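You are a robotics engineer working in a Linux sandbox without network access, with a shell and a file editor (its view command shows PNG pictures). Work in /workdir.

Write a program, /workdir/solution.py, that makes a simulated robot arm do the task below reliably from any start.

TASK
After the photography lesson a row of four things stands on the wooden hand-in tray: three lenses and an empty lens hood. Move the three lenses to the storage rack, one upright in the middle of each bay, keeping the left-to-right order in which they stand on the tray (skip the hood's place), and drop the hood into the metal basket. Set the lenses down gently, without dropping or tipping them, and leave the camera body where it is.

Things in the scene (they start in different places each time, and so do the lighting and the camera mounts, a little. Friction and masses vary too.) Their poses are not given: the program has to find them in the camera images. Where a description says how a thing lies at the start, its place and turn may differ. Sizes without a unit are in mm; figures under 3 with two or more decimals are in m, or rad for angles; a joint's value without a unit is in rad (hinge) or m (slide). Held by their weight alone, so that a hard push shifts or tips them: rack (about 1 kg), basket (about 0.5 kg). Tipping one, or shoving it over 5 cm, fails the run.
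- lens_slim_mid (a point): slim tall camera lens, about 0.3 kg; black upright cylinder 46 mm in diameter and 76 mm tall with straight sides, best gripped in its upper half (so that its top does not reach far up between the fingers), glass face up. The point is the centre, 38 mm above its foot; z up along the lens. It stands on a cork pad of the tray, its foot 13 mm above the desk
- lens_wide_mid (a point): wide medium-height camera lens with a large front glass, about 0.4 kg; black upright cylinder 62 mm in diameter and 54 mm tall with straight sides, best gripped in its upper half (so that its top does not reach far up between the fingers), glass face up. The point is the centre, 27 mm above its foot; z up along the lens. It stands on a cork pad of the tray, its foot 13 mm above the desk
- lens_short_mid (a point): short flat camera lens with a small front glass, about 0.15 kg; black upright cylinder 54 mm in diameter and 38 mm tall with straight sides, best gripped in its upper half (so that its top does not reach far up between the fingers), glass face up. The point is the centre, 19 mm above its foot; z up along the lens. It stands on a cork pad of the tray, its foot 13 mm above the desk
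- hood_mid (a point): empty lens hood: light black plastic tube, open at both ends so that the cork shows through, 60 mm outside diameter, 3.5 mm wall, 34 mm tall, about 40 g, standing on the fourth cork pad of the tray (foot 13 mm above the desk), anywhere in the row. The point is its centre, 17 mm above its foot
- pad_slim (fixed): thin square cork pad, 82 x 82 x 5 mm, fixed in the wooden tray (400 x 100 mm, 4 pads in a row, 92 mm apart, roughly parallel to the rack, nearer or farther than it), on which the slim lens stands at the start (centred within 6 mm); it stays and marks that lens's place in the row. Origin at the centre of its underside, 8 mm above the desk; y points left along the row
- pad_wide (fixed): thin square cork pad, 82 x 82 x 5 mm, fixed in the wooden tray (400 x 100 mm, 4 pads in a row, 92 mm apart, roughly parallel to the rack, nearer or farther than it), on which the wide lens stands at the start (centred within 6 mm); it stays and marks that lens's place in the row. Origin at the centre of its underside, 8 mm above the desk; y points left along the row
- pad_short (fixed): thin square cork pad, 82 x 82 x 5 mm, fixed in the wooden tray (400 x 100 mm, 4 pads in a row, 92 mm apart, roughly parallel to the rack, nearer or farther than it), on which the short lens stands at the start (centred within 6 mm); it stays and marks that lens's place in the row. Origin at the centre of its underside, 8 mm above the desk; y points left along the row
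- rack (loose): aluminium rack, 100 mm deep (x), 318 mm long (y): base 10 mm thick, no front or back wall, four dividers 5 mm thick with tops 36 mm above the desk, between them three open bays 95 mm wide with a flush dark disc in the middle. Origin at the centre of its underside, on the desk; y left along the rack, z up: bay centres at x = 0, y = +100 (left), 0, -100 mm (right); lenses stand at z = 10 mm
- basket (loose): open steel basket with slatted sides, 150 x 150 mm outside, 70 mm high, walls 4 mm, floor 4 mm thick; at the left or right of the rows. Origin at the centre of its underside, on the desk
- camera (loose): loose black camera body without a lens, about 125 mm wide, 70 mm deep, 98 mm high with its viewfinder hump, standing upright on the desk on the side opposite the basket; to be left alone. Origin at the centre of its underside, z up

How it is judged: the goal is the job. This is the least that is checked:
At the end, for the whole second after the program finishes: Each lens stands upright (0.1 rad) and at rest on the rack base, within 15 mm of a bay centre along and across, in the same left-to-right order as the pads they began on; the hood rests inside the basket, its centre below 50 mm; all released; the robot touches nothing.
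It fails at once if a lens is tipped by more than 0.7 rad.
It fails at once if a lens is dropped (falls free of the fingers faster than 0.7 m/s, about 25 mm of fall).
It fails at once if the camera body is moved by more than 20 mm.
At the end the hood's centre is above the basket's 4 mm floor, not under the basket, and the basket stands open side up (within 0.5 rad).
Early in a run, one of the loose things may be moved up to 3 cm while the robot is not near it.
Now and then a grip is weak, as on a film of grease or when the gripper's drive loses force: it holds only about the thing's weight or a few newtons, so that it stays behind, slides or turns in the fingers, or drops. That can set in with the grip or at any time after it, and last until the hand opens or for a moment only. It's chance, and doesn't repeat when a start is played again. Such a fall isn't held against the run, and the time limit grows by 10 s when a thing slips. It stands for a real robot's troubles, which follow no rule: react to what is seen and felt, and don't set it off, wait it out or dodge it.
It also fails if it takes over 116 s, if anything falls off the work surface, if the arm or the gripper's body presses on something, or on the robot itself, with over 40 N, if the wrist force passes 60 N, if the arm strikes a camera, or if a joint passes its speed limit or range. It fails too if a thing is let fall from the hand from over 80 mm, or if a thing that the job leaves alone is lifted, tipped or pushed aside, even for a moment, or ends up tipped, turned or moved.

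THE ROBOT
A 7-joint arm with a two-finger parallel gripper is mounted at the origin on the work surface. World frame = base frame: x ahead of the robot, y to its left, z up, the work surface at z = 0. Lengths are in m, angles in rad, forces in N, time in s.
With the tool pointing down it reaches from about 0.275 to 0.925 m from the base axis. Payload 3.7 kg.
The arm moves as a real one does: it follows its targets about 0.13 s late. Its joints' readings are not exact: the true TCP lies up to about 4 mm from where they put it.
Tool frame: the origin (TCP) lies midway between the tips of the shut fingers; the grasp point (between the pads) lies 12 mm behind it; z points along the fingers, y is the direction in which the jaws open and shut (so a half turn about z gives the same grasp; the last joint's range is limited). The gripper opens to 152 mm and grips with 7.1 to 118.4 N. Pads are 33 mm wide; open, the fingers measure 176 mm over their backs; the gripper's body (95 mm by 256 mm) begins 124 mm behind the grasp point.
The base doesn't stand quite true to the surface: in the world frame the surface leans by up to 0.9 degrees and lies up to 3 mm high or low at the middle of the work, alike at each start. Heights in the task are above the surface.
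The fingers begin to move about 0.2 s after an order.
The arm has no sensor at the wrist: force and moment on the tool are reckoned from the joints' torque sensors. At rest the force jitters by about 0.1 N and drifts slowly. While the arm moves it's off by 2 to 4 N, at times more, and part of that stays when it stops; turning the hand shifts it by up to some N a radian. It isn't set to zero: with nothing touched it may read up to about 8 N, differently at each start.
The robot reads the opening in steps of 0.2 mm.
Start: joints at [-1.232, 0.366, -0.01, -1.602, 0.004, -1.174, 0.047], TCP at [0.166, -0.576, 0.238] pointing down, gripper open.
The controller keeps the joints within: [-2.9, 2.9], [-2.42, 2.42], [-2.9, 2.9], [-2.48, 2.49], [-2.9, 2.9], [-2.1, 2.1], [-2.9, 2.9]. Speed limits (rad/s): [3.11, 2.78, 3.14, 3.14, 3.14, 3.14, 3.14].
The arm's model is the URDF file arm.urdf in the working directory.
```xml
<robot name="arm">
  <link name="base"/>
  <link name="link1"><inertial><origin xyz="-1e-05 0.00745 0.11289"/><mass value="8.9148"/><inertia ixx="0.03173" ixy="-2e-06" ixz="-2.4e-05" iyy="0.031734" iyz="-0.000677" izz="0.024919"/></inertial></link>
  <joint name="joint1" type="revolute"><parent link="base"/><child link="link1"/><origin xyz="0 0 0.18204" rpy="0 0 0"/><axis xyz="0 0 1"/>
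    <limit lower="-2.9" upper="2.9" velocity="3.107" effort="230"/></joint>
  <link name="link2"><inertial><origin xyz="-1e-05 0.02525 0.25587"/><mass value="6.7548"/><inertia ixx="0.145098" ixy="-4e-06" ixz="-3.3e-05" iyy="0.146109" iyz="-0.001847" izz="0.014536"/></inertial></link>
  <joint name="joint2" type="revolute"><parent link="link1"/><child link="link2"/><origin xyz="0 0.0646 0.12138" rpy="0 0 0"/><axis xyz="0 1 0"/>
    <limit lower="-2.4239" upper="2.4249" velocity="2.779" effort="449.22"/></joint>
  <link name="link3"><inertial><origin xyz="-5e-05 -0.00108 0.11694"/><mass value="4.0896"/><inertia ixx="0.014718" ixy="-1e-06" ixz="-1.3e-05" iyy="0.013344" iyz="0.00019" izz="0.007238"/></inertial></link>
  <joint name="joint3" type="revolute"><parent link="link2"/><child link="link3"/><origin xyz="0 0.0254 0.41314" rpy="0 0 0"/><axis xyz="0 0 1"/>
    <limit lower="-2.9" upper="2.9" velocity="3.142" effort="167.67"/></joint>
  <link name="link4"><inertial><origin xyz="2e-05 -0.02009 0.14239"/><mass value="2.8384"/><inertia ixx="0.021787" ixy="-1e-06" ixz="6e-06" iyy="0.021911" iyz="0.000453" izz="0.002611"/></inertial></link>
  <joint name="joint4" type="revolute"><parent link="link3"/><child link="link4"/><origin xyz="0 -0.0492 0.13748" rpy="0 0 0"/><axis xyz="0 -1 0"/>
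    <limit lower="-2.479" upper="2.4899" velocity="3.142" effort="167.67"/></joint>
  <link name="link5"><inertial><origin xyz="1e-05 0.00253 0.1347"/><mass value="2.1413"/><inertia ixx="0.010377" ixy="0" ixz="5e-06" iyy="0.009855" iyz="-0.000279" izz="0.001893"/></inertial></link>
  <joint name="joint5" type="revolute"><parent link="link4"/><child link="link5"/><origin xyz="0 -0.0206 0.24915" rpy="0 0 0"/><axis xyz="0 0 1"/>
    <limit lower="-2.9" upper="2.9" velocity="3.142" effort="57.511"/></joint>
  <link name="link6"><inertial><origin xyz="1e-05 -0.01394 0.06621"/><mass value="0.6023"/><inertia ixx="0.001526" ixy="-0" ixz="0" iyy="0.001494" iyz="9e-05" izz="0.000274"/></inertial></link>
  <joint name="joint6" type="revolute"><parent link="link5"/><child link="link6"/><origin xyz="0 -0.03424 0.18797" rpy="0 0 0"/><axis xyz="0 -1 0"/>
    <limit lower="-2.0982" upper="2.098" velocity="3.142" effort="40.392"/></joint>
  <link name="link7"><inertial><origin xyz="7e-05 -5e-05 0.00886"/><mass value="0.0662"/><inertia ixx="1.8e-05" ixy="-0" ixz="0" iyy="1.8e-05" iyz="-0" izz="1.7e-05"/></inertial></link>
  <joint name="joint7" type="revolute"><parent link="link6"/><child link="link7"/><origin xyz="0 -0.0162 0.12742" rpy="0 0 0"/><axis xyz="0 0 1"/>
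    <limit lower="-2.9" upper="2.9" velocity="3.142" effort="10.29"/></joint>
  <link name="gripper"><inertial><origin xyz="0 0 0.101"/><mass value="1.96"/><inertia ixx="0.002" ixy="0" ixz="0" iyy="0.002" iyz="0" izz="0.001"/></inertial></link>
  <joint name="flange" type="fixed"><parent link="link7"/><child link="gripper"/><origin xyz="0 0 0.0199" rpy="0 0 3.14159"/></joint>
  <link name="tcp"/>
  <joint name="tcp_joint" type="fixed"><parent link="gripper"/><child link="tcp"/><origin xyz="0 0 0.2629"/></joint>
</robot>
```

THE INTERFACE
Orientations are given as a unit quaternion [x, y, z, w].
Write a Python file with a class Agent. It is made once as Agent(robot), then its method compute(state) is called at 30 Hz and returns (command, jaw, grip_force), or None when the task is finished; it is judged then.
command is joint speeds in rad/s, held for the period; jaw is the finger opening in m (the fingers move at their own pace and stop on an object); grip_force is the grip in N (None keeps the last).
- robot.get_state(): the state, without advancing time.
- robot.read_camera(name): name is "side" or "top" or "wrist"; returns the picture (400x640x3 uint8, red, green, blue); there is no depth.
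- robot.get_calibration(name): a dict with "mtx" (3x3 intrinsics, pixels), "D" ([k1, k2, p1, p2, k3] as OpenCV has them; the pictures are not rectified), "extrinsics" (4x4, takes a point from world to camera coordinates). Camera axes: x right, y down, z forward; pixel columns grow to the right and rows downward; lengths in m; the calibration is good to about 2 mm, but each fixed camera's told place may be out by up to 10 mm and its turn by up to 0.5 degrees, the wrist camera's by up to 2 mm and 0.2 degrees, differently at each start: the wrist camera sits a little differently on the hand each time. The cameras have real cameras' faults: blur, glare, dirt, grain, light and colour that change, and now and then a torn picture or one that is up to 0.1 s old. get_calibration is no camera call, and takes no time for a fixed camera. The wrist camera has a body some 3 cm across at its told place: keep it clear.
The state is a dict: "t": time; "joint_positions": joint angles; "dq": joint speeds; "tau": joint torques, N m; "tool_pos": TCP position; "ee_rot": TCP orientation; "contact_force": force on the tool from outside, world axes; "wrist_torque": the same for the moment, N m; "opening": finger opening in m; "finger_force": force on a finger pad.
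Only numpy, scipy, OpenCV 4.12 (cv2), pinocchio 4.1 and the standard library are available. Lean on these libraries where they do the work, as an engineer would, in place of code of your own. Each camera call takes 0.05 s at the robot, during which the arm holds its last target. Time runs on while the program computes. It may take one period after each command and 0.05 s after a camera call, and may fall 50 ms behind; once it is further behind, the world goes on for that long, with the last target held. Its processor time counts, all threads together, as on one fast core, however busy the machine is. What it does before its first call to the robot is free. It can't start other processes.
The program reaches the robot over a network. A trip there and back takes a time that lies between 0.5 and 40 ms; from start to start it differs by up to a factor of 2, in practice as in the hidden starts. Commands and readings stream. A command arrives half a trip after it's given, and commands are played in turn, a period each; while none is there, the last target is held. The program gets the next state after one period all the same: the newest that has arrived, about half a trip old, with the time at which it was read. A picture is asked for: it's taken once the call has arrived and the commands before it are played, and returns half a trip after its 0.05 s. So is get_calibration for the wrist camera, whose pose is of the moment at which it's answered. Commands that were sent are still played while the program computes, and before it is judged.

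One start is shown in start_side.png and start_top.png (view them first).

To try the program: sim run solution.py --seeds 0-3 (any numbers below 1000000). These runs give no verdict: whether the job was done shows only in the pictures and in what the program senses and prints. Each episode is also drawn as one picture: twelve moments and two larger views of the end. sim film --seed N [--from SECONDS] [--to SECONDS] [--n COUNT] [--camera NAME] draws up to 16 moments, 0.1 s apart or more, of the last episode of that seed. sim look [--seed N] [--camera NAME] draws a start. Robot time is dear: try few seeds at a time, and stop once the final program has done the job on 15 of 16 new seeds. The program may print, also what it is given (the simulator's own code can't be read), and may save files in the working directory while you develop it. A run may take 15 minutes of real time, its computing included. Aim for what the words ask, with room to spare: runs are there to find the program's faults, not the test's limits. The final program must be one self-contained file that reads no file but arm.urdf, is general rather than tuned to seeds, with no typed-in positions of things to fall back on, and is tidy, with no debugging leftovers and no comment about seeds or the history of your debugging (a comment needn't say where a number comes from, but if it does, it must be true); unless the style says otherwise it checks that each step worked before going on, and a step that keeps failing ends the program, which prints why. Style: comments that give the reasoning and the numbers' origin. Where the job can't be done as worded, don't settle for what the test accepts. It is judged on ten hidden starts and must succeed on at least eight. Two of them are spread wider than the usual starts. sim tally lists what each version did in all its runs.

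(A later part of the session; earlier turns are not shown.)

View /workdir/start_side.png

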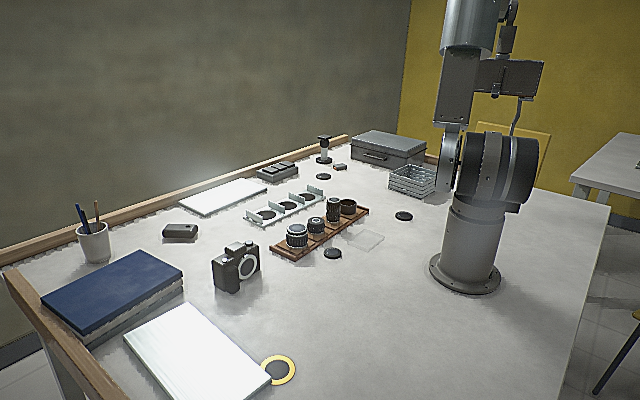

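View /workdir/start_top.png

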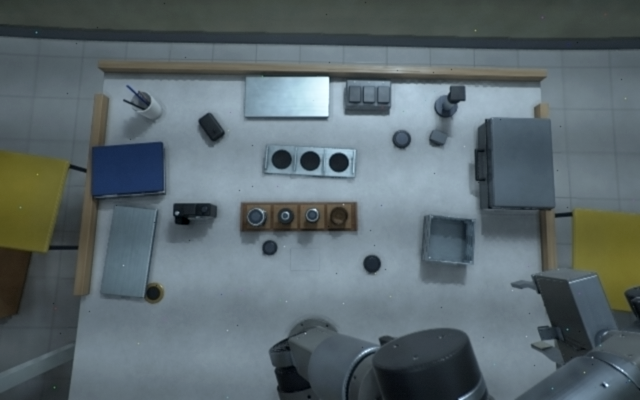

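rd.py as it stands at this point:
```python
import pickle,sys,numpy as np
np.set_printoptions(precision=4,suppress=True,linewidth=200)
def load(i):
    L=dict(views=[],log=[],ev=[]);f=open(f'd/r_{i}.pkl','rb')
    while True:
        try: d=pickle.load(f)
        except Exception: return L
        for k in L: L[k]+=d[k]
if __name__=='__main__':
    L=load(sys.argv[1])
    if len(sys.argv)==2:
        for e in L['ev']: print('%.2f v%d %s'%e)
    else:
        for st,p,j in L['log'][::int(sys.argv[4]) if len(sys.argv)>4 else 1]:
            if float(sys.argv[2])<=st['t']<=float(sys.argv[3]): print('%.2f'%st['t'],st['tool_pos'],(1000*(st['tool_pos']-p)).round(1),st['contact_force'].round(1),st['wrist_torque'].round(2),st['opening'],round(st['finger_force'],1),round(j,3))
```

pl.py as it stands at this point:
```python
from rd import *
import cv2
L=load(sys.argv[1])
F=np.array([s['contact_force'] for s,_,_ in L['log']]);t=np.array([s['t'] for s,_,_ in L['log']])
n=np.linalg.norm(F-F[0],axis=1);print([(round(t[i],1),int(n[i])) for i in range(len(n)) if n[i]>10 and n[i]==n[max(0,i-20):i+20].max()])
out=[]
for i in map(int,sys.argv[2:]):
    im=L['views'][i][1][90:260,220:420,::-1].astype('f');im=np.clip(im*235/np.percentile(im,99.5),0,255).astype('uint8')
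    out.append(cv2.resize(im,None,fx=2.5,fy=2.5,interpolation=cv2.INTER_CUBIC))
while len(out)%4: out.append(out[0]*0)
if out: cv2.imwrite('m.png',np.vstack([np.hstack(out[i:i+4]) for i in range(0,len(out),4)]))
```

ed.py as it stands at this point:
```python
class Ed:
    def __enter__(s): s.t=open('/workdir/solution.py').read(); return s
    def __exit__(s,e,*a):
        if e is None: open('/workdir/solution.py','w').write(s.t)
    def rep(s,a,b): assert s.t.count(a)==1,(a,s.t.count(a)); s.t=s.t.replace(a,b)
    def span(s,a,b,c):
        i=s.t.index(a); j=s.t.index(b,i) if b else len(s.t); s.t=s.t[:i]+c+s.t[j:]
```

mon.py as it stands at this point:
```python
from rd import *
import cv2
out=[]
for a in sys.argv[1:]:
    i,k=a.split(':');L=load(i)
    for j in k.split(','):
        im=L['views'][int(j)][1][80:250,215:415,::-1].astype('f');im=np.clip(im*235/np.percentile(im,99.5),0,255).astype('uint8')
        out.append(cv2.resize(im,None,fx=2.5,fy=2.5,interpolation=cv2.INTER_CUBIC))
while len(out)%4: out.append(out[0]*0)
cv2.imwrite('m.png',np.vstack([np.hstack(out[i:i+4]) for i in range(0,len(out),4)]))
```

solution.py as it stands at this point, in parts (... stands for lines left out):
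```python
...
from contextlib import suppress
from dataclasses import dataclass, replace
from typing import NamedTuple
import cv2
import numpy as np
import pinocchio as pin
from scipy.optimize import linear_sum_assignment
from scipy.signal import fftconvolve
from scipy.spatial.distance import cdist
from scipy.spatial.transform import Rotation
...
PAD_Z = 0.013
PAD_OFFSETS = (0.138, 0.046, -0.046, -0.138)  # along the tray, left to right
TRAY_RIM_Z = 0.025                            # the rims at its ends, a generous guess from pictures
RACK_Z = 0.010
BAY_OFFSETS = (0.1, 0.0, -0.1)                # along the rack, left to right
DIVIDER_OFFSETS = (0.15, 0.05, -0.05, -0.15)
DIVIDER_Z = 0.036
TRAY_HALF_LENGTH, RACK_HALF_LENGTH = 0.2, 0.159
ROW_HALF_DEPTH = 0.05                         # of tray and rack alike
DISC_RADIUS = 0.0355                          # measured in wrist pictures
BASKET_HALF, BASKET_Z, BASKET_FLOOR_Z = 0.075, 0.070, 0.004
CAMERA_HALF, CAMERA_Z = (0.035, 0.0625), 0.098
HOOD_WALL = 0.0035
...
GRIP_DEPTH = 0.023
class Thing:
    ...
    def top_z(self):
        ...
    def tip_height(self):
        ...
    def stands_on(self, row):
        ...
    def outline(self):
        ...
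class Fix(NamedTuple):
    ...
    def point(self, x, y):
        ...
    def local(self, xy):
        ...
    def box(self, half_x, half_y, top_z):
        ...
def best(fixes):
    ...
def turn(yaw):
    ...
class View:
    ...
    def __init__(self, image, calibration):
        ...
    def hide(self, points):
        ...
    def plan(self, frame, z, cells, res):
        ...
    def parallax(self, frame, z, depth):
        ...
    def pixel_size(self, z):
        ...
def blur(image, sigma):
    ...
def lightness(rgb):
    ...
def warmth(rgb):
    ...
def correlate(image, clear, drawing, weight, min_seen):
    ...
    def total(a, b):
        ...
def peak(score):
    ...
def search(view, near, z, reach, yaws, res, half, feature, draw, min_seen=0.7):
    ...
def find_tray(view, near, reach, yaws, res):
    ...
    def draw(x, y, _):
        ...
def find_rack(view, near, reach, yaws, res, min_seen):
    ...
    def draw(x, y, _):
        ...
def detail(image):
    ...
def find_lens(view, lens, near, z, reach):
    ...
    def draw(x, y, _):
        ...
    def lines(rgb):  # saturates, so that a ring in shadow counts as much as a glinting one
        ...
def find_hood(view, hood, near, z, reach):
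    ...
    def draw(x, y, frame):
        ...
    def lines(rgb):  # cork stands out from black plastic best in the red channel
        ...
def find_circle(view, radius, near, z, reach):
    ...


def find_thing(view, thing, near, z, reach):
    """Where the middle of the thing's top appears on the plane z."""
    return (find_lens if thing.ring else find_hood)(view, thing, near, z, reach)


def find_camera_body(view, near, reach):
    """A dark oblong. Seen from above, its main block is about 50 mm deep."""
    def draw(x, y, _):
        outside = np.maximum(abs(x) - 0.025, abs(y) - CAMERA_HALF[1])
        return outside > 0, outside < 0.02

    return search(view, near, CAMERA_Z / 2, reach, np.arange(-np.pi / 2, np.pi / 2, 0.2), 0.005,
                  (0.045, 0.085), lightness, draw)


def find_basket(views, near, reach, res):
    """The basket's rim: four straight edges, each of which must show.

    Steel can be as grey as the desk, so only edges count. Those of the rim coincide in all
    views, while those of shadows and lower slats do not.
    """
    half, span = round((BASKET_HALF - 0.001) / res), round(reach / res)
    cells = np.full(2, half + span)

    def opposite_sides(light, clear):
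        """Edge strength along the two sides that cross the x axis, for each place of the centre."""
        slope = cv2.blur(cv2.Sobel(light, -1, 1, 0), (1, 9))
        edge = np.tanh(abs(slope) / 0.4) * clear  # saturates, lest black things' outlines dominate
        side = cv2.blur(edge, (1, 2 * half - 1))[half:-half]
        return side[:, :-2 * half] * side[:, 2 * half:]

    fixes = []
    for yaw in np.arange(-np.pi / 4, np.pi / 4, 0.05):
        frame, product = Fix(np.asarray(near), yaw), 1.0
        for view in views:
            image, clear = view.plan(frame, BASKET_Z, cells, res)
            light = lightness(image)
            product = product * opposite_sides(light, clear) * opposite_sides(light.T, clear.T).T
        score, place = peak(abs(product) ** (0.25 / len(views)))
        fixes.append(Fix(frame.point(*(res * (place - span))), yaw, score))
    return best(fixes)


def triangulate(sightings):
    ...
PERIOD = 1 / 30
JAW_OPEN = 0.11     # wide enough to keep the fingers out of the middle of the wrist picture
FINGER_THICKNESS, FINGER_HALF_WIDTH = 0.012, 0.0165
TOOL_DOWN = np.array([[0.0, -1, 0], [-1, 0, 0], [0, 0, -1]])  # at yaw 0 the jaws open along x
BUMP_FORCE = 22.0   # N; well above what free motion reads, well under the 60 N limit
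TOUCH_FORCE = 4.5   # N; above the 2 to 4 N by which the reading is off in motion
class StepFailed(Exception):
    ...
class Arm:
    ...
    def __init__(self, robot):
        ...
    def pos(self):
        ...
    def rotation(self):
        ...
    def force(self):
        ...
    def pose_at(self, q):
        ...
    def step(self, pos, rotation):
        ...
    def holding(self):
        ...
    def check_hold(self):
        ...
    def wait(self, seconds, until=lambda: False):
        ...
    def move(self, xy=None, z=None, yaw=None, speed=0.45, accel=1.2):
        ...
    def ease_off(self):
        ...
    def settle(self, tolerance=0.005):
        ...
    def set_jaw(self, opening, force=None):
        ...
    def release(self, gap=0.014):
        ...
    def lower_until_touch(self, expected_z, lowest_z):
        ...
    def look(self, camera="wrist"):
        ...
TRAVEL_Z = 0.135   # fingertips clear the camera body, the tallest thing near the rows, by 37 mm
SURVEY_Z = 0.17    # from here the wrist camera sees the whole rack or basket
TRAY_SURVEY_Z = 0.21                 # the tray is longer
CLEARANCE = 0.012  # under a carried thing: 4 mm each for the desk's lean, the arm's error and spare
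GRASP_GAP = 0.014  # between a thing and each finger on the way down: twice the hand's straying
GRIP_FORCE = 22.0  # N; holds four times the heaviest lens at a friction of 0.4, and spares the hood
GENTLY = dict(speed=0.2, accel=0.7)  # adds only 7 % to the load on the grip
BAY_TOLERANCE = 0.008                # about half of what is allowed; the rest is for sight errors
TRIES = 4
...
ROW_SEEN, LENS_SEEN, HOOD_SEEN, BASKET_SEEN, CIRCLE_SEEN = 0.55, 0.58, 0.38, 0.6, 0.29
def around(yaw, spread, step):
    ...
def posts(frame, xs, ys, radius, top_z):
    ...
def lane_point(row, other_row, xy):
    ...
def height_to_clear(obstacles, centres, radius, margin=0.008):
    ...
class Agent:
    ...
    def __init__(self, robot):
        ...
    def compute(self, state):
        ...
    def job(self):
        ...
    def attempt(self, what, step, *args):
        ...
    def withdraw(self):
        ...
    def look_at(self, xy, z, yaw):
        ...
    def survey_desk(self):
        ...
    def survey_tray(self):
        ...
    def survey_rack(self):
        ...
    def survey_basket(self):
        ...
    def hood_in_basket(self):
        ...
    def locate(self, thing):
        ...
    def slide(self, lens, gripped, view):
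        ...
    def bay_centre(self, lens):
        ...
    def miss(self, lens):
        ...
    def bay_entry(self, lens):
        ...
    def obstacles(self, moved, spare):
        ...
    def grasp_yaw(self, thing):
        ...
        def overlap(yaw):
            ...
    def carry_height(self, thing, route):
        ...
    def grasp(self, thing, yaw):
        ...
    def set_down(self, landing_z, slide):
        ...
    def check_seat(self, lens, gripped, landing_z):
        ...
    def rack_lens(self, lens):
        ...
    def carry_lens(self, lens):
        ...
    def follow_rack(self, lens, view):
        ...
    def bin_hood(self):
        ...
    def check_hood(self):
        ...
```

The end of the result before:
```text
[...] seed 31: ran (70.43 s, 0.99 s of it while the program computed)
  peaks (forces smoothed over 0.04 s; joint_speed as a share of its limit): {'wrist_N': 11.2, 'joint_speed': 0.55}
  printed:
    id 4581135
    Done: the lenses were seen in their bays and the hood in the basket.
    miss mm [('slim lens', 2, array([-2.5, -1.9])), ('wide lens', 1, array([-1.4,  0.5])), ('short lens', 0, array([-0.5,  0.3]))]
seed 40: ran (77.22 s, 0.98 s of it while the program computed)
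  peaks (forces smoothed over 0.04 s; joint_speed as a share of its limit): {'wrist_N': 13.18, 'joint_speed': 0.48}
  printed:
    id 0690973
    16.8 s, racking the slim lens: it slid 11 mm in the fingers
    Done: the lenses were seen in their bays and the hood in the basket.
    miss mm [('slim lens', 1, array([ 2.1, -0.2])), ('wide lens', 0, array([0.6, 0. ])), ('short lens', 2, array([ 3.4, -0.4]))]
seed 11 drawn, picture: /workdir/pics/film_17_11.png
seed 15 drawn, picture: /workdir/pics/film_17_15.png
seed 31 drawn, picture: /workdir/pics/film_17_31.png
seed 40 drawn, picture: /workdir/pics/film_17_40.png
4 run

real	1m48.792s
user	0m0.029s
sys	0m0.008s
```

```bash
cd /workdir; python3 rd.py 0597149 | grep -v "find_lens\|find_hood"; python3 pl.py 0597149;  for i in 1193866 4581135 0690973; do python3 pl.py $i; python3 rd.py $i | grep -E "carry|circle|slide" | paste -s; done; python3 rd.py 0597149 10.5 18 5
```

View /workdir/pics/film_17_11.png

```text
0.10 v0 find_tray  [0.4354 0.0872] -0.08 0.77
0.10 v0 find_rack  [0.6249 0.1366] -0.08 0.76
0.10 v0 find_basket  [0.3662 0.6085] -0.035 0.66
0.10 v0 find_basket  [ 0.4229 -0.4235] 0.115 0.74
0.10 v0 find_camera_body  [0.7182 0.3584] -1.371 0.82
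0.10 v0 find_camera_body  [0.4325 0.4102] 0.629 0.74
0.10 v0 find_camera_body  [0.5028 0.4191] 0.229 0.76
0.10 v0 find_camera_body  [0.5143 0.2177] -0.171 0.73
4.74 v1 find_rack  [0.6435 0.1142] -0.08 0.92
6.36 v2 find_tray  [0.4474 0.0807] -0.095 0.86
8.71 v4 triangulate  [0.4504 0.1318 0.0921]
8.71 v4 carry slim lens 110
8.71 v4 carry slim lens 110
8.71 v4 > grasp slim lens
11.14 v4 < grasp [0.4515 0.1318 0.07  ] 0.044081999999999996 
12.08 v6 slide 11.3
12.08 v6 > lower_until_touch
17.52 v6 < lower_until_touch [0.4511 0.1322 0.0634] 0.044081999999999996 
17.92 v6 > withdraw
18.72 v6 < withdraw [0.4483 0.1318 0.1299] 0.072168 
20.96 v8 triangulate  [0.4507 0.1322 0.0905]
20.96 v8 carry slim lens 110
20.96 v8 carry slim lens 110
20.96 v8 > grasp slim lens
23.56 v8 < grasp [0.4518 0.1321 0.0684] 0.044081999999999996 
24.50 v10 slide 0.1
27.08 v11 slide 0.4
27.08 v11 find_rack  [0.6441 0.1135] -0.08 0.94
28.44 v12 slide 0.4
30.38 v12 > lower_until_touch
32.54 v12 < lower_until_touch [0.6522 0.2145 0.0664] 0.044081999999999996 
32.94 v12 > withdraw
33.71 v12 < withdraw [0.6526 0.2151 0.1344] 0.072168 
34.69 v13 find_rack  [0.6432 0.1132] -0.08 0.91
37.53 v15 triangulate  [ 0.434  -0.0557  0.0681]
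37.53 v15 carry wide lens 31
37.53 v15 carry wide lens 25
37.53 v15 > grasp wide lens
39.67 v15 < grasp [ 0.4348 -0.0561  0.0455] 0.060078 
40.61 v17 slide 0.0
42.92 v18 slide 1.8
42.92 v18 find_rack  [0.6451 0.1151] -0.08 0.92
44.32 v19 slide 0.4
44.32 v19 > lower_until_touch
46.85 v19 < lower_until_touch [0.636  0.0126 0.0433] 0.060078 
47.25 v19 > withdraw
48.12 v19 < withdraw [0.6353 0.0132 0.1329] 0.08816399999999999 
49.53 v20 find_rack  [0.6445 0.1142] -0.08 0.87
52.26 v22 triangulate  [0.4422 0.0348 0.0537]
52.26 v22 carry short lens 110
52.26 v22 carry short lens 110
52.26 v22 > grasp short lens
54.56 v22 < grasp [0.4433 0.0355 0.0314] 0.052266 
55.50 v24 slide 1.2
58.12 v25 slide 1.5
58.12 v25 find_rack  [0.6451 0.1138] -0.08 0.91
59.51 v26 slide 1.4
61.44 v26 > lower_until_touch
63.31 v26 < lower_until_touch [0.6453 0.1145 0.0316] 0.05208 
63.71 v26 > withdraw
64.67 v26 < withdraw [0.6448 0.1144 0.1335] 0.08035199999999999 
65.79 v27 find_rack  [0.6449 0.1142] -0.08 0.83
70.17 v29 find_basket  [ 0.4321 -0.451 ] 0.115 0.91
74.91 v31 triangulate  [0.4658 0.2206 0.0474]
74.91 v31 carry hood 110
74.91 v31 > grasp hood
77.24 v31 < grasp [0.4669 0.2207 0.0252] 0.058962 
84.01 v31 > lower_until_touch
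85.91 v31 < lower_until_touch [ 0.4329 -0.4513  0.0248] 0.058962 
86.28 v31 > withdraw
87.34 v31 < withdraw [ 0.4329 -0.4502  0.1329] 0.074958 
88.43 v32 find_circle  [ 0.4343 -0.4534] 0 0.49
[(np.float64(23.9), 22)]
[]
8.52 v4 carry slim lens 53	8.52 v4 carry slim lens 25	11.19 v6 slide 0.1	13.88 v7 slide 0.3	15.23 v8 slide 0.1	23.00 v11 carry wide lens 37	23.00 v11 carry wide lens 25	25.98 v13 slide 0.2	28.03 v14 slide 0.1	29.38 v15 slide 0.2	37.62 v18 carry short lens 25	37.62 v18 carry short lens 48	40.76 v20 slide 0.0	42.82 v21 slide 0.1	44.13 v22 slide 0.3	55.10 v27 carry hood 82	66.76 v28 find_circle  [0.3452 0.4188] 0 0.59
[(np.float64(49.0), 11)]
7.70 v4 carry slim lens 110	7.70 v4 carry slim lens 110	11.61 v6 slide 0.0	15.62 v7 slide 2.3	16.98 v8 slide 0.5	26.67 v11 carry wide lens 25	26.67 v11 carry wide lens 25	29.67 v13 slide 0.0	31.23 v14 slide 1.8	32.58 v15 slide 0.4	40.31 v18 carry short lens 25	40.31 v18 carry short lens 33	43.52 v20 slide 0.0	45.04 v21 slide 0.1	46.36 v22 slide 0.1	57.82 v27 carry hood 82	69.13 v28 find_circle  [0.556  0.4132] 0 0.4
[(np.float64(55.2), 13)]
8.29 v4 carry slim lens 25	8.29 v4 carry slim lens 25	11.00 v6 slide 11.0	19.81 v8 carry slim lens 25	19.81 v8 carry slim lens 25	22.52 v10 slide 0.0	23.93 v11 slide 0.2	25.29 v12 slide 0.3	33.02 v15 carry wide lens 25	33.02 v15 carry wide lens 25	36.00 v17 slide 0.1	37.48 v18 slide 0.2	38.84 v19 slide 0.3	46.40 v22 carry short lens 25	46.40 v22 carry short lens 25	49.61 v24 slide 0.1	51.02 v25 slide 0.1	52.35 v26 slide 0.2	64.40 v31 carry hood 82	75.92 v32 find_circle  [0.4401 0.4204] 0 0.58
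10.61 [0.4514 0.1323 0.07  ] [1.  0.5 1. ] [-3.2  2.6  0.4] [-0.05 -0.05 -0.19] 0.074028 0.0 0.0
10.78 [0.4514 0.1323 0.07  ] [1.  0.5 1. ] [-3.2  2.6  0.1] [-0.05 -0.06 -0.18] 0.071424 0.0 0.0
10.94 [0.4514 0.1323 0.07  ] [1.  0.5 1. ] [-2.5  2.4 -0.3] [-0.06 -0.13 -0.19] 0.044081999999999996 22.0 0.0
11.11 [0.4515 0.1319 0.07  ] [1.1 0.  1. ] [-3.7  3.   0.1] [ 0.1   0.07 -0.2 ] 0.044081999999999996 22.0 0.0
11.43 [0.4513 0.1316 0.0693] [ 0.9 -0.3 -6. ] [-2.2  2.2  1.8] [-0.04 -0.21 -0.18] 0.044081999999999996 22.0 0.0
11.60 [0.4472 0.1301 0.0704] [ -3.2  -1.7 -11.1] [-2.8  2.5 -3.8] [ 0.04 -0.07 -0.16] 0.044081999999999996 22.0 0.0
11.77 [0.4471 0.1302 0.0778] [-3.3 -1.7 -3.7] [-3.4  2.1 -2.7] [ 0.05 -0.09 -0.21] 0.043896 22.0 0.0
11.93 [0.4498 0.1311 0.0807] [-0.6 -0.7 -0.7] [-3.5  2.1 -3.3] [ 0.05 -0.05 -0.2 ] 0.04371 22.0 0.0
12.25 [0.4509 0.1315 0.0817] [ 0.5 -0.3  0.8] [-3.6  1.8 -2.8] [ 0.02 -0.03 -0.2 ] 0.04371 22.0 0.0
12.42 [0.4509 0.1316 0.0817] [ 0.5 -0.3  1.4] [-3.3  1.9 -2.9] [ 0.02 -0.03 -0.19] 0.04371 22.0 0.0
12.58 [0.4509 0.1315 0.0817] [ 0.5 -0.3  2. ] [-3.5  1.8 -2.8] [ 0.02 -0.03 -0.19] 0.04371 22.0 0.0
12.75 [0.4509 0.1315 0.0816] [ 0.5 -0.3  2.6] [-3.5  1.8 -2.8] [ 0.03 -0.03 -0.2 ] 0.04371 22.0 0.0
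12.92 [0.4522 0.132  0.0817] [1.8 0.2 3.2] [-4.3  2.1 -1.3] [ 0.    0.12 -0.22] 0.04371 22.0 0.0
13.08 [0.4533 0.1324 0.0817] [2.9 0.5 3.8] [-4.3  2.3 -1.3] [-0.01  0.14 -0.21] 0.04371 22.0 0.0
13.25 [0.4537 0.1325 0.0807] [3.3 0.7 3.4] [-4.6  3.   0.9] [ 0.14  0.14 -0.22] 0.04371 22.0 0.0
13.42 [0.4537 0.1325 0.0791] [3.3 0.7 2.4] [-4.2  3.   0.9] [ 0.11  0.13 -0.22] 0.043896 22.0 0.0
13.58 [0.4535 0.1324 0.0781] [3.1 0.6 2. ] [-3.2  2.6  0.8] [ 0.05 -0.18 -0.22] 0.043896 22.0 0.0
13.75 [0.4525 0.1321 0.077 ] [2.1 0.2 1.5] [-2.2  2.1  0.6] [-0.04 -0.4  -0.2 ] 0.043896 22.0 0.0
13.92 [0.4517 0.1318 0.0762] [ 1.3 -0.1  1.2] [-2.2  2.2  0.4] [-0.06 -0.39 -0.21] 0.043896 22.0 0.0
14.08 [0.4513 0.1319 0.0755] [0.9 0.1 1.1] [-2.2  1.7  0.5] [-0.17 -0.36 -0.2 ] 0.043896 22.0 0.0
14.25 [0.4511 0.1323 0.0749] [0.7 0.4 1.1] [-2.2  1.9  0.8] [-0.17 -0.35 -0.19] 0.043896 22.0 0.0
14.42 [0.4511 0.1323 0.0743] [0.7 0.5 1.1] [-2.5  1.9  0.8] [-0.15 -0.37 -0.21] 0.043896 22.0 0.0
14.58 [0.4511 0.1323 0.0737] [0.7 0.4 1.1] [-2.4  1.8  1.1] [-0.15 -0.37 -0.21] 0.043896 22.0 0.0
14.75 [0.4511 0.1323 0.0732] [0.7 0.5 1.1] [-2.2  2.1  1.3] [-0.18 -0.37 -0.2 ] 0.043896 22.0 0.0
14.92 [0.4511 0.1323 0.0726] [0.7 0.5 1.1] [-2.1  2.   1.8] [-0.19 -0.38 -0.21] 0.043896 22.0 0.0
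15.08 [0.4511 0.1323 0.072 ] [0.7 0.5 1.1] [-2.3  2.   1.7] [-0.19 -0.38 -0.2 ] 0.043896 22.0 0.0
15.25 [0.4511 0.1323 0.0714] [0.7 0.4 1.1] [-2.2  2.   1.5] [-0.2  -0.38 -0.21] 0.043896 22.0 0.0
15.42 [0.4511 0.1323 0.0708] [0.7 0.4 1.1] [-2.2  1.8  1.8] [-0.21 -0.39 -0.21] 0.043896 22.0 0.0
15.58 [0.4511 0.1322 0.0702] [0.7 0.4 1.1] [-2.3  2.1  1.6] [-0.21 -0.4  -0.21] 0.044081999999999996 22.0 0.0
15.75 [0.4511 0.1323 0.0696] [0.7 0.4 1.1] [-1.9  1.7  1.6] [-0.21 -0.39 -0.2 ] 0.044081999999999996 22.0 0.0
15.92 [0.4511 0.1323 0.069 ] [0.7 0.4 1.1] [-2.2  1.6  1.7] [-0.21 -0.38 -0.2 ] 0.044081999999999996 22.0 0.0
16.08 [0.4511 0.1323 0.0685] [0.7 0.4 1.1] [-2.1  1.9  1.9] [-0.21 -0.39 -0.2 ] 0.044081999999999996 22.0 0.0
16.25 [0.4511 0.1322 0.0679] [0.7 0.4 1.1] [-2.   1.8  1.5] [-0.21 -0.39 -0.19] 0.044081999999999996 22.0 0.0
16.42 [0.4511 0.1323 0.0673] [0.7 0.4 1.1] [-2.   2.   1.3] [-0.21 -0.38 -0.19] 0.044081999999999996 22.0 0.0
16.58 [0.4511 0.1322 0.0667] [0.7 0.4 1.1] [-1.9  1.7  1.4] [-0.19 -0.39 -0.2 ] 0.044081999999999996 22.0 0.0
16.75 [0.4511 0.1322 0.0661] [0.7 0.4 1.1] [-1.9  1.6  1.3] [-0.19 -0.39 -0.2 ] 0.044081999999999996 22.0 0.0
16.92 [0.4511 0.1322 0.0656] [0.7 0.4 1.1] [-2.4  1.9  1.4] [-0.19 -0.39 -0.21] 0.044081999999999996 22.0 0.0
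17.08 [0.4511 0.1322 0.065 ] [0.7 0.4 1.1] [-2.4  1.9  1.2] [-0.15 -0.35 -0.21] 0.044081999999999996 22.0 0.0
17.25 [0.4511 0.1322 0.0644] [0.7 0.4 1.1] [-2.3  1.6  1. ] [-0.15 -0.36 -0.21] 0.044081999999999996 22.0 0.0
17.42 [0.4511 0.1322 0.0638] [0.7 0.4 1.1] [-2.3  1.3  0.9] [-0.14 -0.35 -0.2 ] 0.044081999999999996 22.0 0.0
17.58 [0.4511 0.1322 0.0632] [0.7 0.4 0.7] [-2.2  1.6  0.6] [-0.13 -0.35 -0.2 ] 0.044081999999999996 22.0 0.072
17.75 [0.451  0.1322 0.063 ] [0.6 0.4 0.5] [-3.4  2.4 -1. ] [ 0.06 -0.02 -0.19] 0.0465 0.0 0.072
17.92 [0.4508 0.1322 0.0629] [0.4 0.3 0.4] [-2.9  2.2 -1.2] [ 0.03 -0.07 -0.18] 0.070308 0.0 0.072
```

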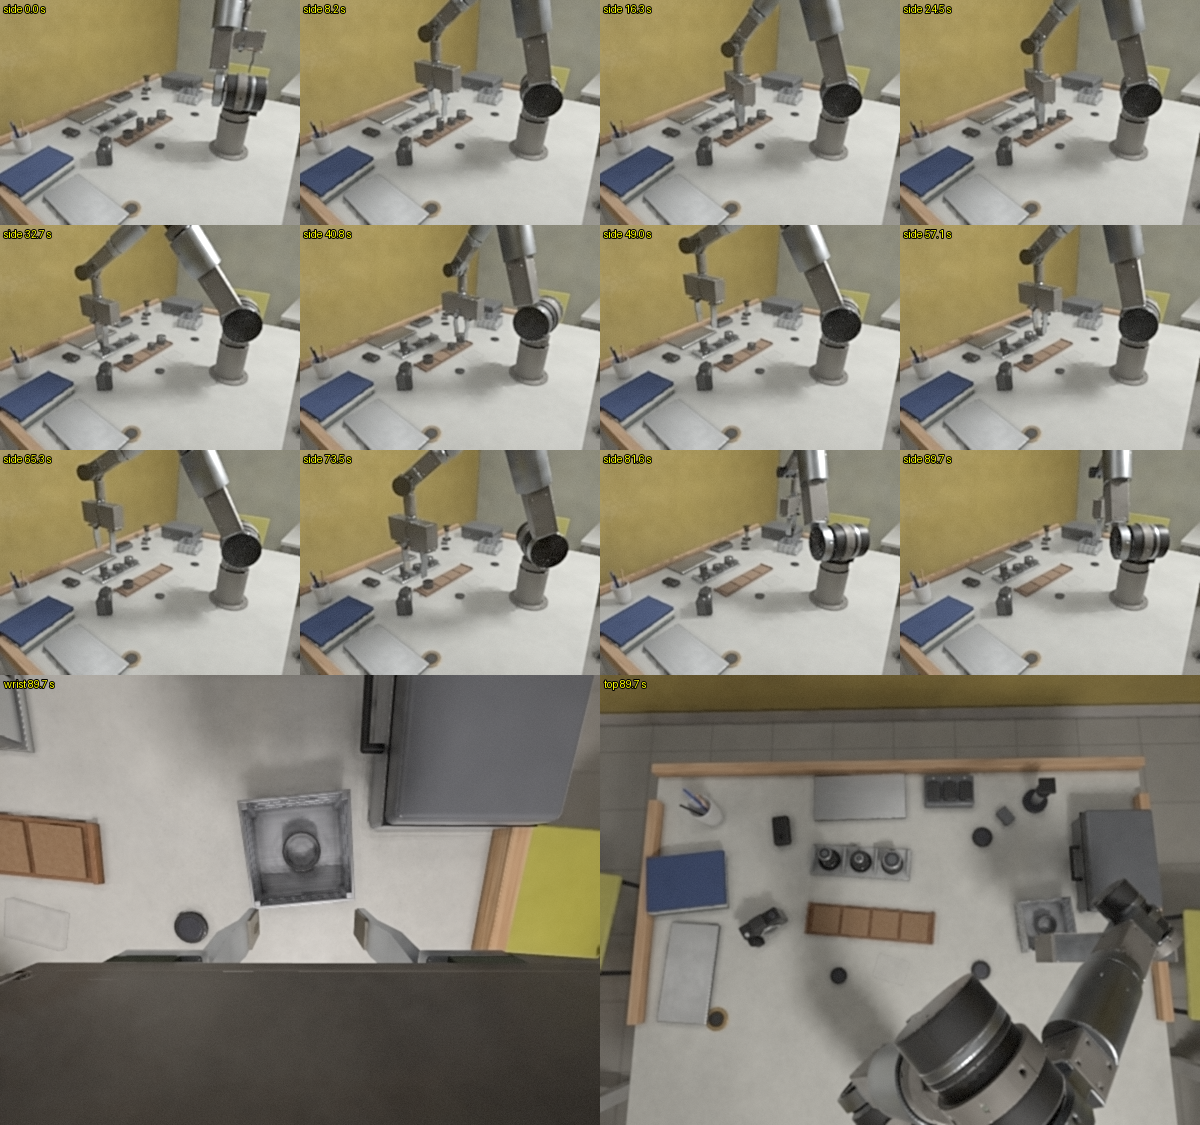

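```bash
cd /workdir; python3 rd.py 0597149 23.3 24.3; python3 - <<'E'
from rd import *
L=load('0597149');q0=None
for st,p,j in L['log']:
    if 23.3<st['t']<24.2:
        q0=st['joint_positions'] if q0 is None else q0;print(st['t'],(1000*(st['joint_positions']-q0)).round(1))
from ed import Ed
with Ed() as e:
    e.span("def find_camera_body","def find_basket",'''def find_dark_bodies(view, near, reach):
    """Points spread over every big dark thing, the camera body among them."""
    res, frame = 0.005, Fix(np.asarray(near), 0)
    cells = np.round(np.divide(reach, res)).astype(int)
    image, clear = view.plan(frame, CAMERA_Z / 2, cells, res)
    light = lightness(image)
    # Closing over 125 mm, the camera body's width, leaves the desk with its broad shadows.
    desk = cv2.morphologyEx(light, cv2.MORPH_CLOSE, np.ones((25, 25)))
    dark = np.uint8(desk - light > 0.3) & np.uint8(clear)
    # Opening over 25 mm removes mere edges and thin shadows.
    dark = cv2.morphologyEx(dark, cv2.MORPH_OPEN, np.ones((5, 5)))
    return frame.xy + res * (np.argwhere(dark.T) - cells)


''')
E
cat > v3.py <<'E'
from solution import *
import pickle,glob,time
F=[pickle.load(open(f,'rb'))[0] for f in sorted(glob.glob('d/s_*'))]
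def px(v,p):
    l=np.array(p)@v.extrinsics[:3,:3].T+v.extrinsics[:3,3]
    return np.round(cv2.projectPoints(l,np.zeros(3),np.zeros(3),v.mtx,v.dist)[0]).astype(np.int32)
out=[]
for f in sorted(glob.glob('tops/*')):
    im=cv2.imread(f);v=View(im[:,:,::-1],F[0][0][2]);Y=np.arange(-.6,.61,.04)
    T=find_tray(v,(.6,0),.3,Y,.005);v.hide(T.box(.06,.21,.07));Rk=find_rack(v,(.6,0),.3,Y,.005,.9);v.hide(Rk.box(.06,.169,.036))
    for u in px(v,[[*p,.049] for p in find_dark_bodies(v,(.6,0),(.3,.55))])[::3,0]: im[u[1],u[0]]=(0,0,255)
    out.append(im[90:290,150:490]);print(round(Rk.score,2),end=' ')
cv2.imwrite('m2.png',np.vstack([np.hstack(out[i:i+6]) for i in range(0,36,6)]))
E
python3 v3.py; python3 mon.py 4581135:5,7,12,14 0597149:16,18,23,24
```

View /workdir/m2.png

View /workdir/m.png

```text
23.32 [0.4517 0.1326 0.0685] [1.  0.4 0.9] [-2.9  2.5 -1.2] [ 0.07 -0.05 -0.18] 0.045942 0.0 0.0
23.36 [0.4516 0.1324 0.0684] [1.  0.2 0.9] [-3.1  2.8 -0.4] [ 0.21  0.03 -0.18] 0.044081999999999996 22.0 0.0
23.39 [0.4517 0.1323 0.0685] [1.1 0.2 0.9] [-3.4  3.2 -0. ] [ 0.25  0.03 -0.19] 0.044081999999999996 22.0 0.0
23.43 [0.4517 0.1323 0.0684] [1.1 0.1 0.9] [-3.4  3.4 -0. ] [ 0.27  0.01 -0.18] 0.044081999999999996 22.0 0.0
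23.46 [0.4517 0.1322 0.0684] [1.1 0.  0.9] [-3.   3.4 -0.2] [ 0.27 -0.01 -0.19] 0.044081999999999996 22.0 0.0
23.49 [0.4517 0.1322 0.0684] [1.1 0.  0.9] [-3.2  3.4  0.1] [ 0.27  0.   -0.18] 0.044081999999999996 22.0 0.0
23.52 [0.4518 0.1321 0.0684] [ 1.1 -0.1  0.9] [-3.3  3.3 -0.2] [ 0.27 -0.   -0.19] 0.044081999999999996 22.0 0.0
23.56 [0.4518 0.1321 0.0684] [ 1.1 -0.1  0.8] [-3.1  3.4 -0.2] [ 0.27 -0.   -0.19] 0.044081999999999996 22.0 0.0
23.74 [0.4518 0.1321 0.0683] [ 1.1 -0.1  0. ] [-4.6  4.8 19.8] [ 0.61  0.44 -0.2 ] 0.044081999999999996 22.0 0.0
23.77 [0.4518 0.1321 0.0683] [ 1.1 -0.1 -1.3] [-4.8  4.6 19.6] [ 0.61  0.43 -0.19] 0.044081999999999996 22.0 0.0
23.81 [0.4518 0.1321 0.0683] [ 1.2 -0.1 -3.3] [-4.8  4.7 19.9] [ 0.61  0.43 -0.19] 0.044081999999999996 22.0 0.0
23.84 [0.4518 0.1322 0.0683] [ 1.1 -0.  -5.6] [-4.8  4.6 20.1] [ 0.61  0.44 -0.19] 0.044081999999999996 22.0 0.0
23.88 [0.4518 0.1321 0.0683] [ 1.1 -0.1 -8. ] [-4.9  4.8 20. ] [ 0.61  0.44 -0.19] 0.044081999999999996 22.0 0.0
23.91 [0.4518 0.1321 0.0683] [ 1.2 -0.1 -9.9] [-4.8  4.7 20.2] [ 0.62  0.44 -0.2 ] 0.044081999999999996 22.0 0.0
23.94 [0.4516 0.132  0.0683] [  1.   -0.2 -11.3] [ 0.1  4.8 15.3] [ 0.55 -1.08 -0.19] 0.044081999999999996 22.0 0.0
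23.98 [0.4509 0.1318 0.0684] [  0.2  -0.4 -11.8] [ 0.7  3.7 -0.3] [ 0.17 -0.82 -0.16] 0.044081999999999996 22.0 0.0
24.01 [0.4488 0.131  0.0688] [ -1.9  -1.2 -11.5] [-3.1  2.5 -4.5] [ 0.   -0.04 -0.18] 0.044081999999999996 22.0 0.0
24.04 [0.4468 0.1303 0.0696] [ -3.9  -1.9 -10.7] [-3.6  2.3 -4.5] [ 0.03  0.04 -0.18] 0.044081999999999996 22.0 0.0
24.07 [0.4454 0.1298 0.0707] [-5.3 -2.4 -9.6] [-3.5  2.  -4.7] [ 0.   -0.   -0.17] 0.044081999999999996 22.0 0.0
24.11 [0.4448 0.1296 0.072 ] [-5.8 -2.6 -8.3] [-4.2  2.2 -4.4] [ 0.04  0.07 -0.18] 0.044081999999999996 22.0 0.0
24.14 [0.4453 0.1298 0.0734] [-5.3 -2.4 -6.9] [-3.6  2.1 -4.3] [ 0.04 -0.01 -0.18] 0.044081999999999996 22.0 0.0
24.18 [0.4463 0.1302 0.0747] [-4.4 -2.  -5.6] [-3.8  2.7 -3.8] [ 0.07 -0.1  -0.21] 0.044081999999999996 22.0 0.0
24.21 [0.4474 0.1305 0.0759] [-3.3 -1.6 -4.4] [-3.1  2.8 -4. ] [ 0.08 -0.14 -0.22] 0.044081999999999996 22.0 0.0
24.24 [0.4482 0.1309 0.0769] [-2.4 -1.3 -3.4] [-2.9  3.  -3.9] [ 0.09 -0.15 -0.21] 0.044081999999999996 22.0 0.0
24.27 [0.4489 0.1311 0.0776] [-1.7 -1.  -2.7] [-3.4  2.7 -4.1] [ 0.08 -0.15 -0.22] 0.044081999999999996 22.0 0.0
23.325 [0. 0. 0. 0. 0. 0. 0.]
23.3583 [-0.3  0.1 -0.  -0.1  0.  -0.  -0. ]
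23.3917 [-0.6 -0.  -0.  -0.   0.2  0.   0. ]
23.425 [-0.8 -0.  -0.  -0.   0.2  0.   0. ]
23.4583 [-1.  -0.  -0.  -0.   0.2  0.   0. ]
23.4917 [-1.   0.   0.  -0.1  0.2  0.1  0. ]
23.525 [-1.1  0.  -0.  -0.1  0.2  0.1  0. ]
23.5583 [-1.1 -0.  -0.  -0.1  0.2  0.   0. ]
23.7417 [-1.2  0.4 -0.   0.1  0.2 -0.1  0. ]
23.775 [-1.2  0.4 -0.   0.1  0.2 -0.  -0. ]
23.8083 [-1.2  0.4 -0.   0.2  0.2 -0.   0. ]
23.8417 [-1.1  0.4  0.   0.1  0.3 -0.   0. ]
23.875 [-1.2  0.4 -0.   0.2  0.2 -0.   0.1]
23.9083 [-1.2  0.4  0.   0.2  0.2 -0.  -0. ]
23.9417 [-1.2  0.5 -0.1  0.2  0.1 -0.6 -0. ]
23.975 [-1.2  0.1  0.   0.1  0.2 -2.5  0. ]
24.0083 [-1.2 -0.9 -0.  -0.1  0.2 -8.2  0. ]
24.0417 [ -1.2  -2.6  -0.1  -0.1   0.2 -14.3   0. ]
24.075 [ -1.2  -4.9  -0.   -0.1   0.2 -19.3  -0. ]
24.1083 [ -1.2  -7.2  -0.    0.5   0.2 -23.1   0.1]
24.1417 [ -1.2  -9.6  -0.    1.7   0.2 -25.3   0. ]
24.175 [ -1.2 -11.6  -0.    3.2   0.2 -26.5  -0. ]
0.93 0.75 0.91 0.88 0.9 0.93 0.9 0.91 0.87 0.89 0.92 0.91 0.84 0.89 0.91 0.88 0.93 0.93 0.89 0.87 0.92 0.91 0.83 0.9 0.87 0.91 0.88 0.85 0.75 0.74 0.86 0.93 0.86 0.92 0.89 0.91
```

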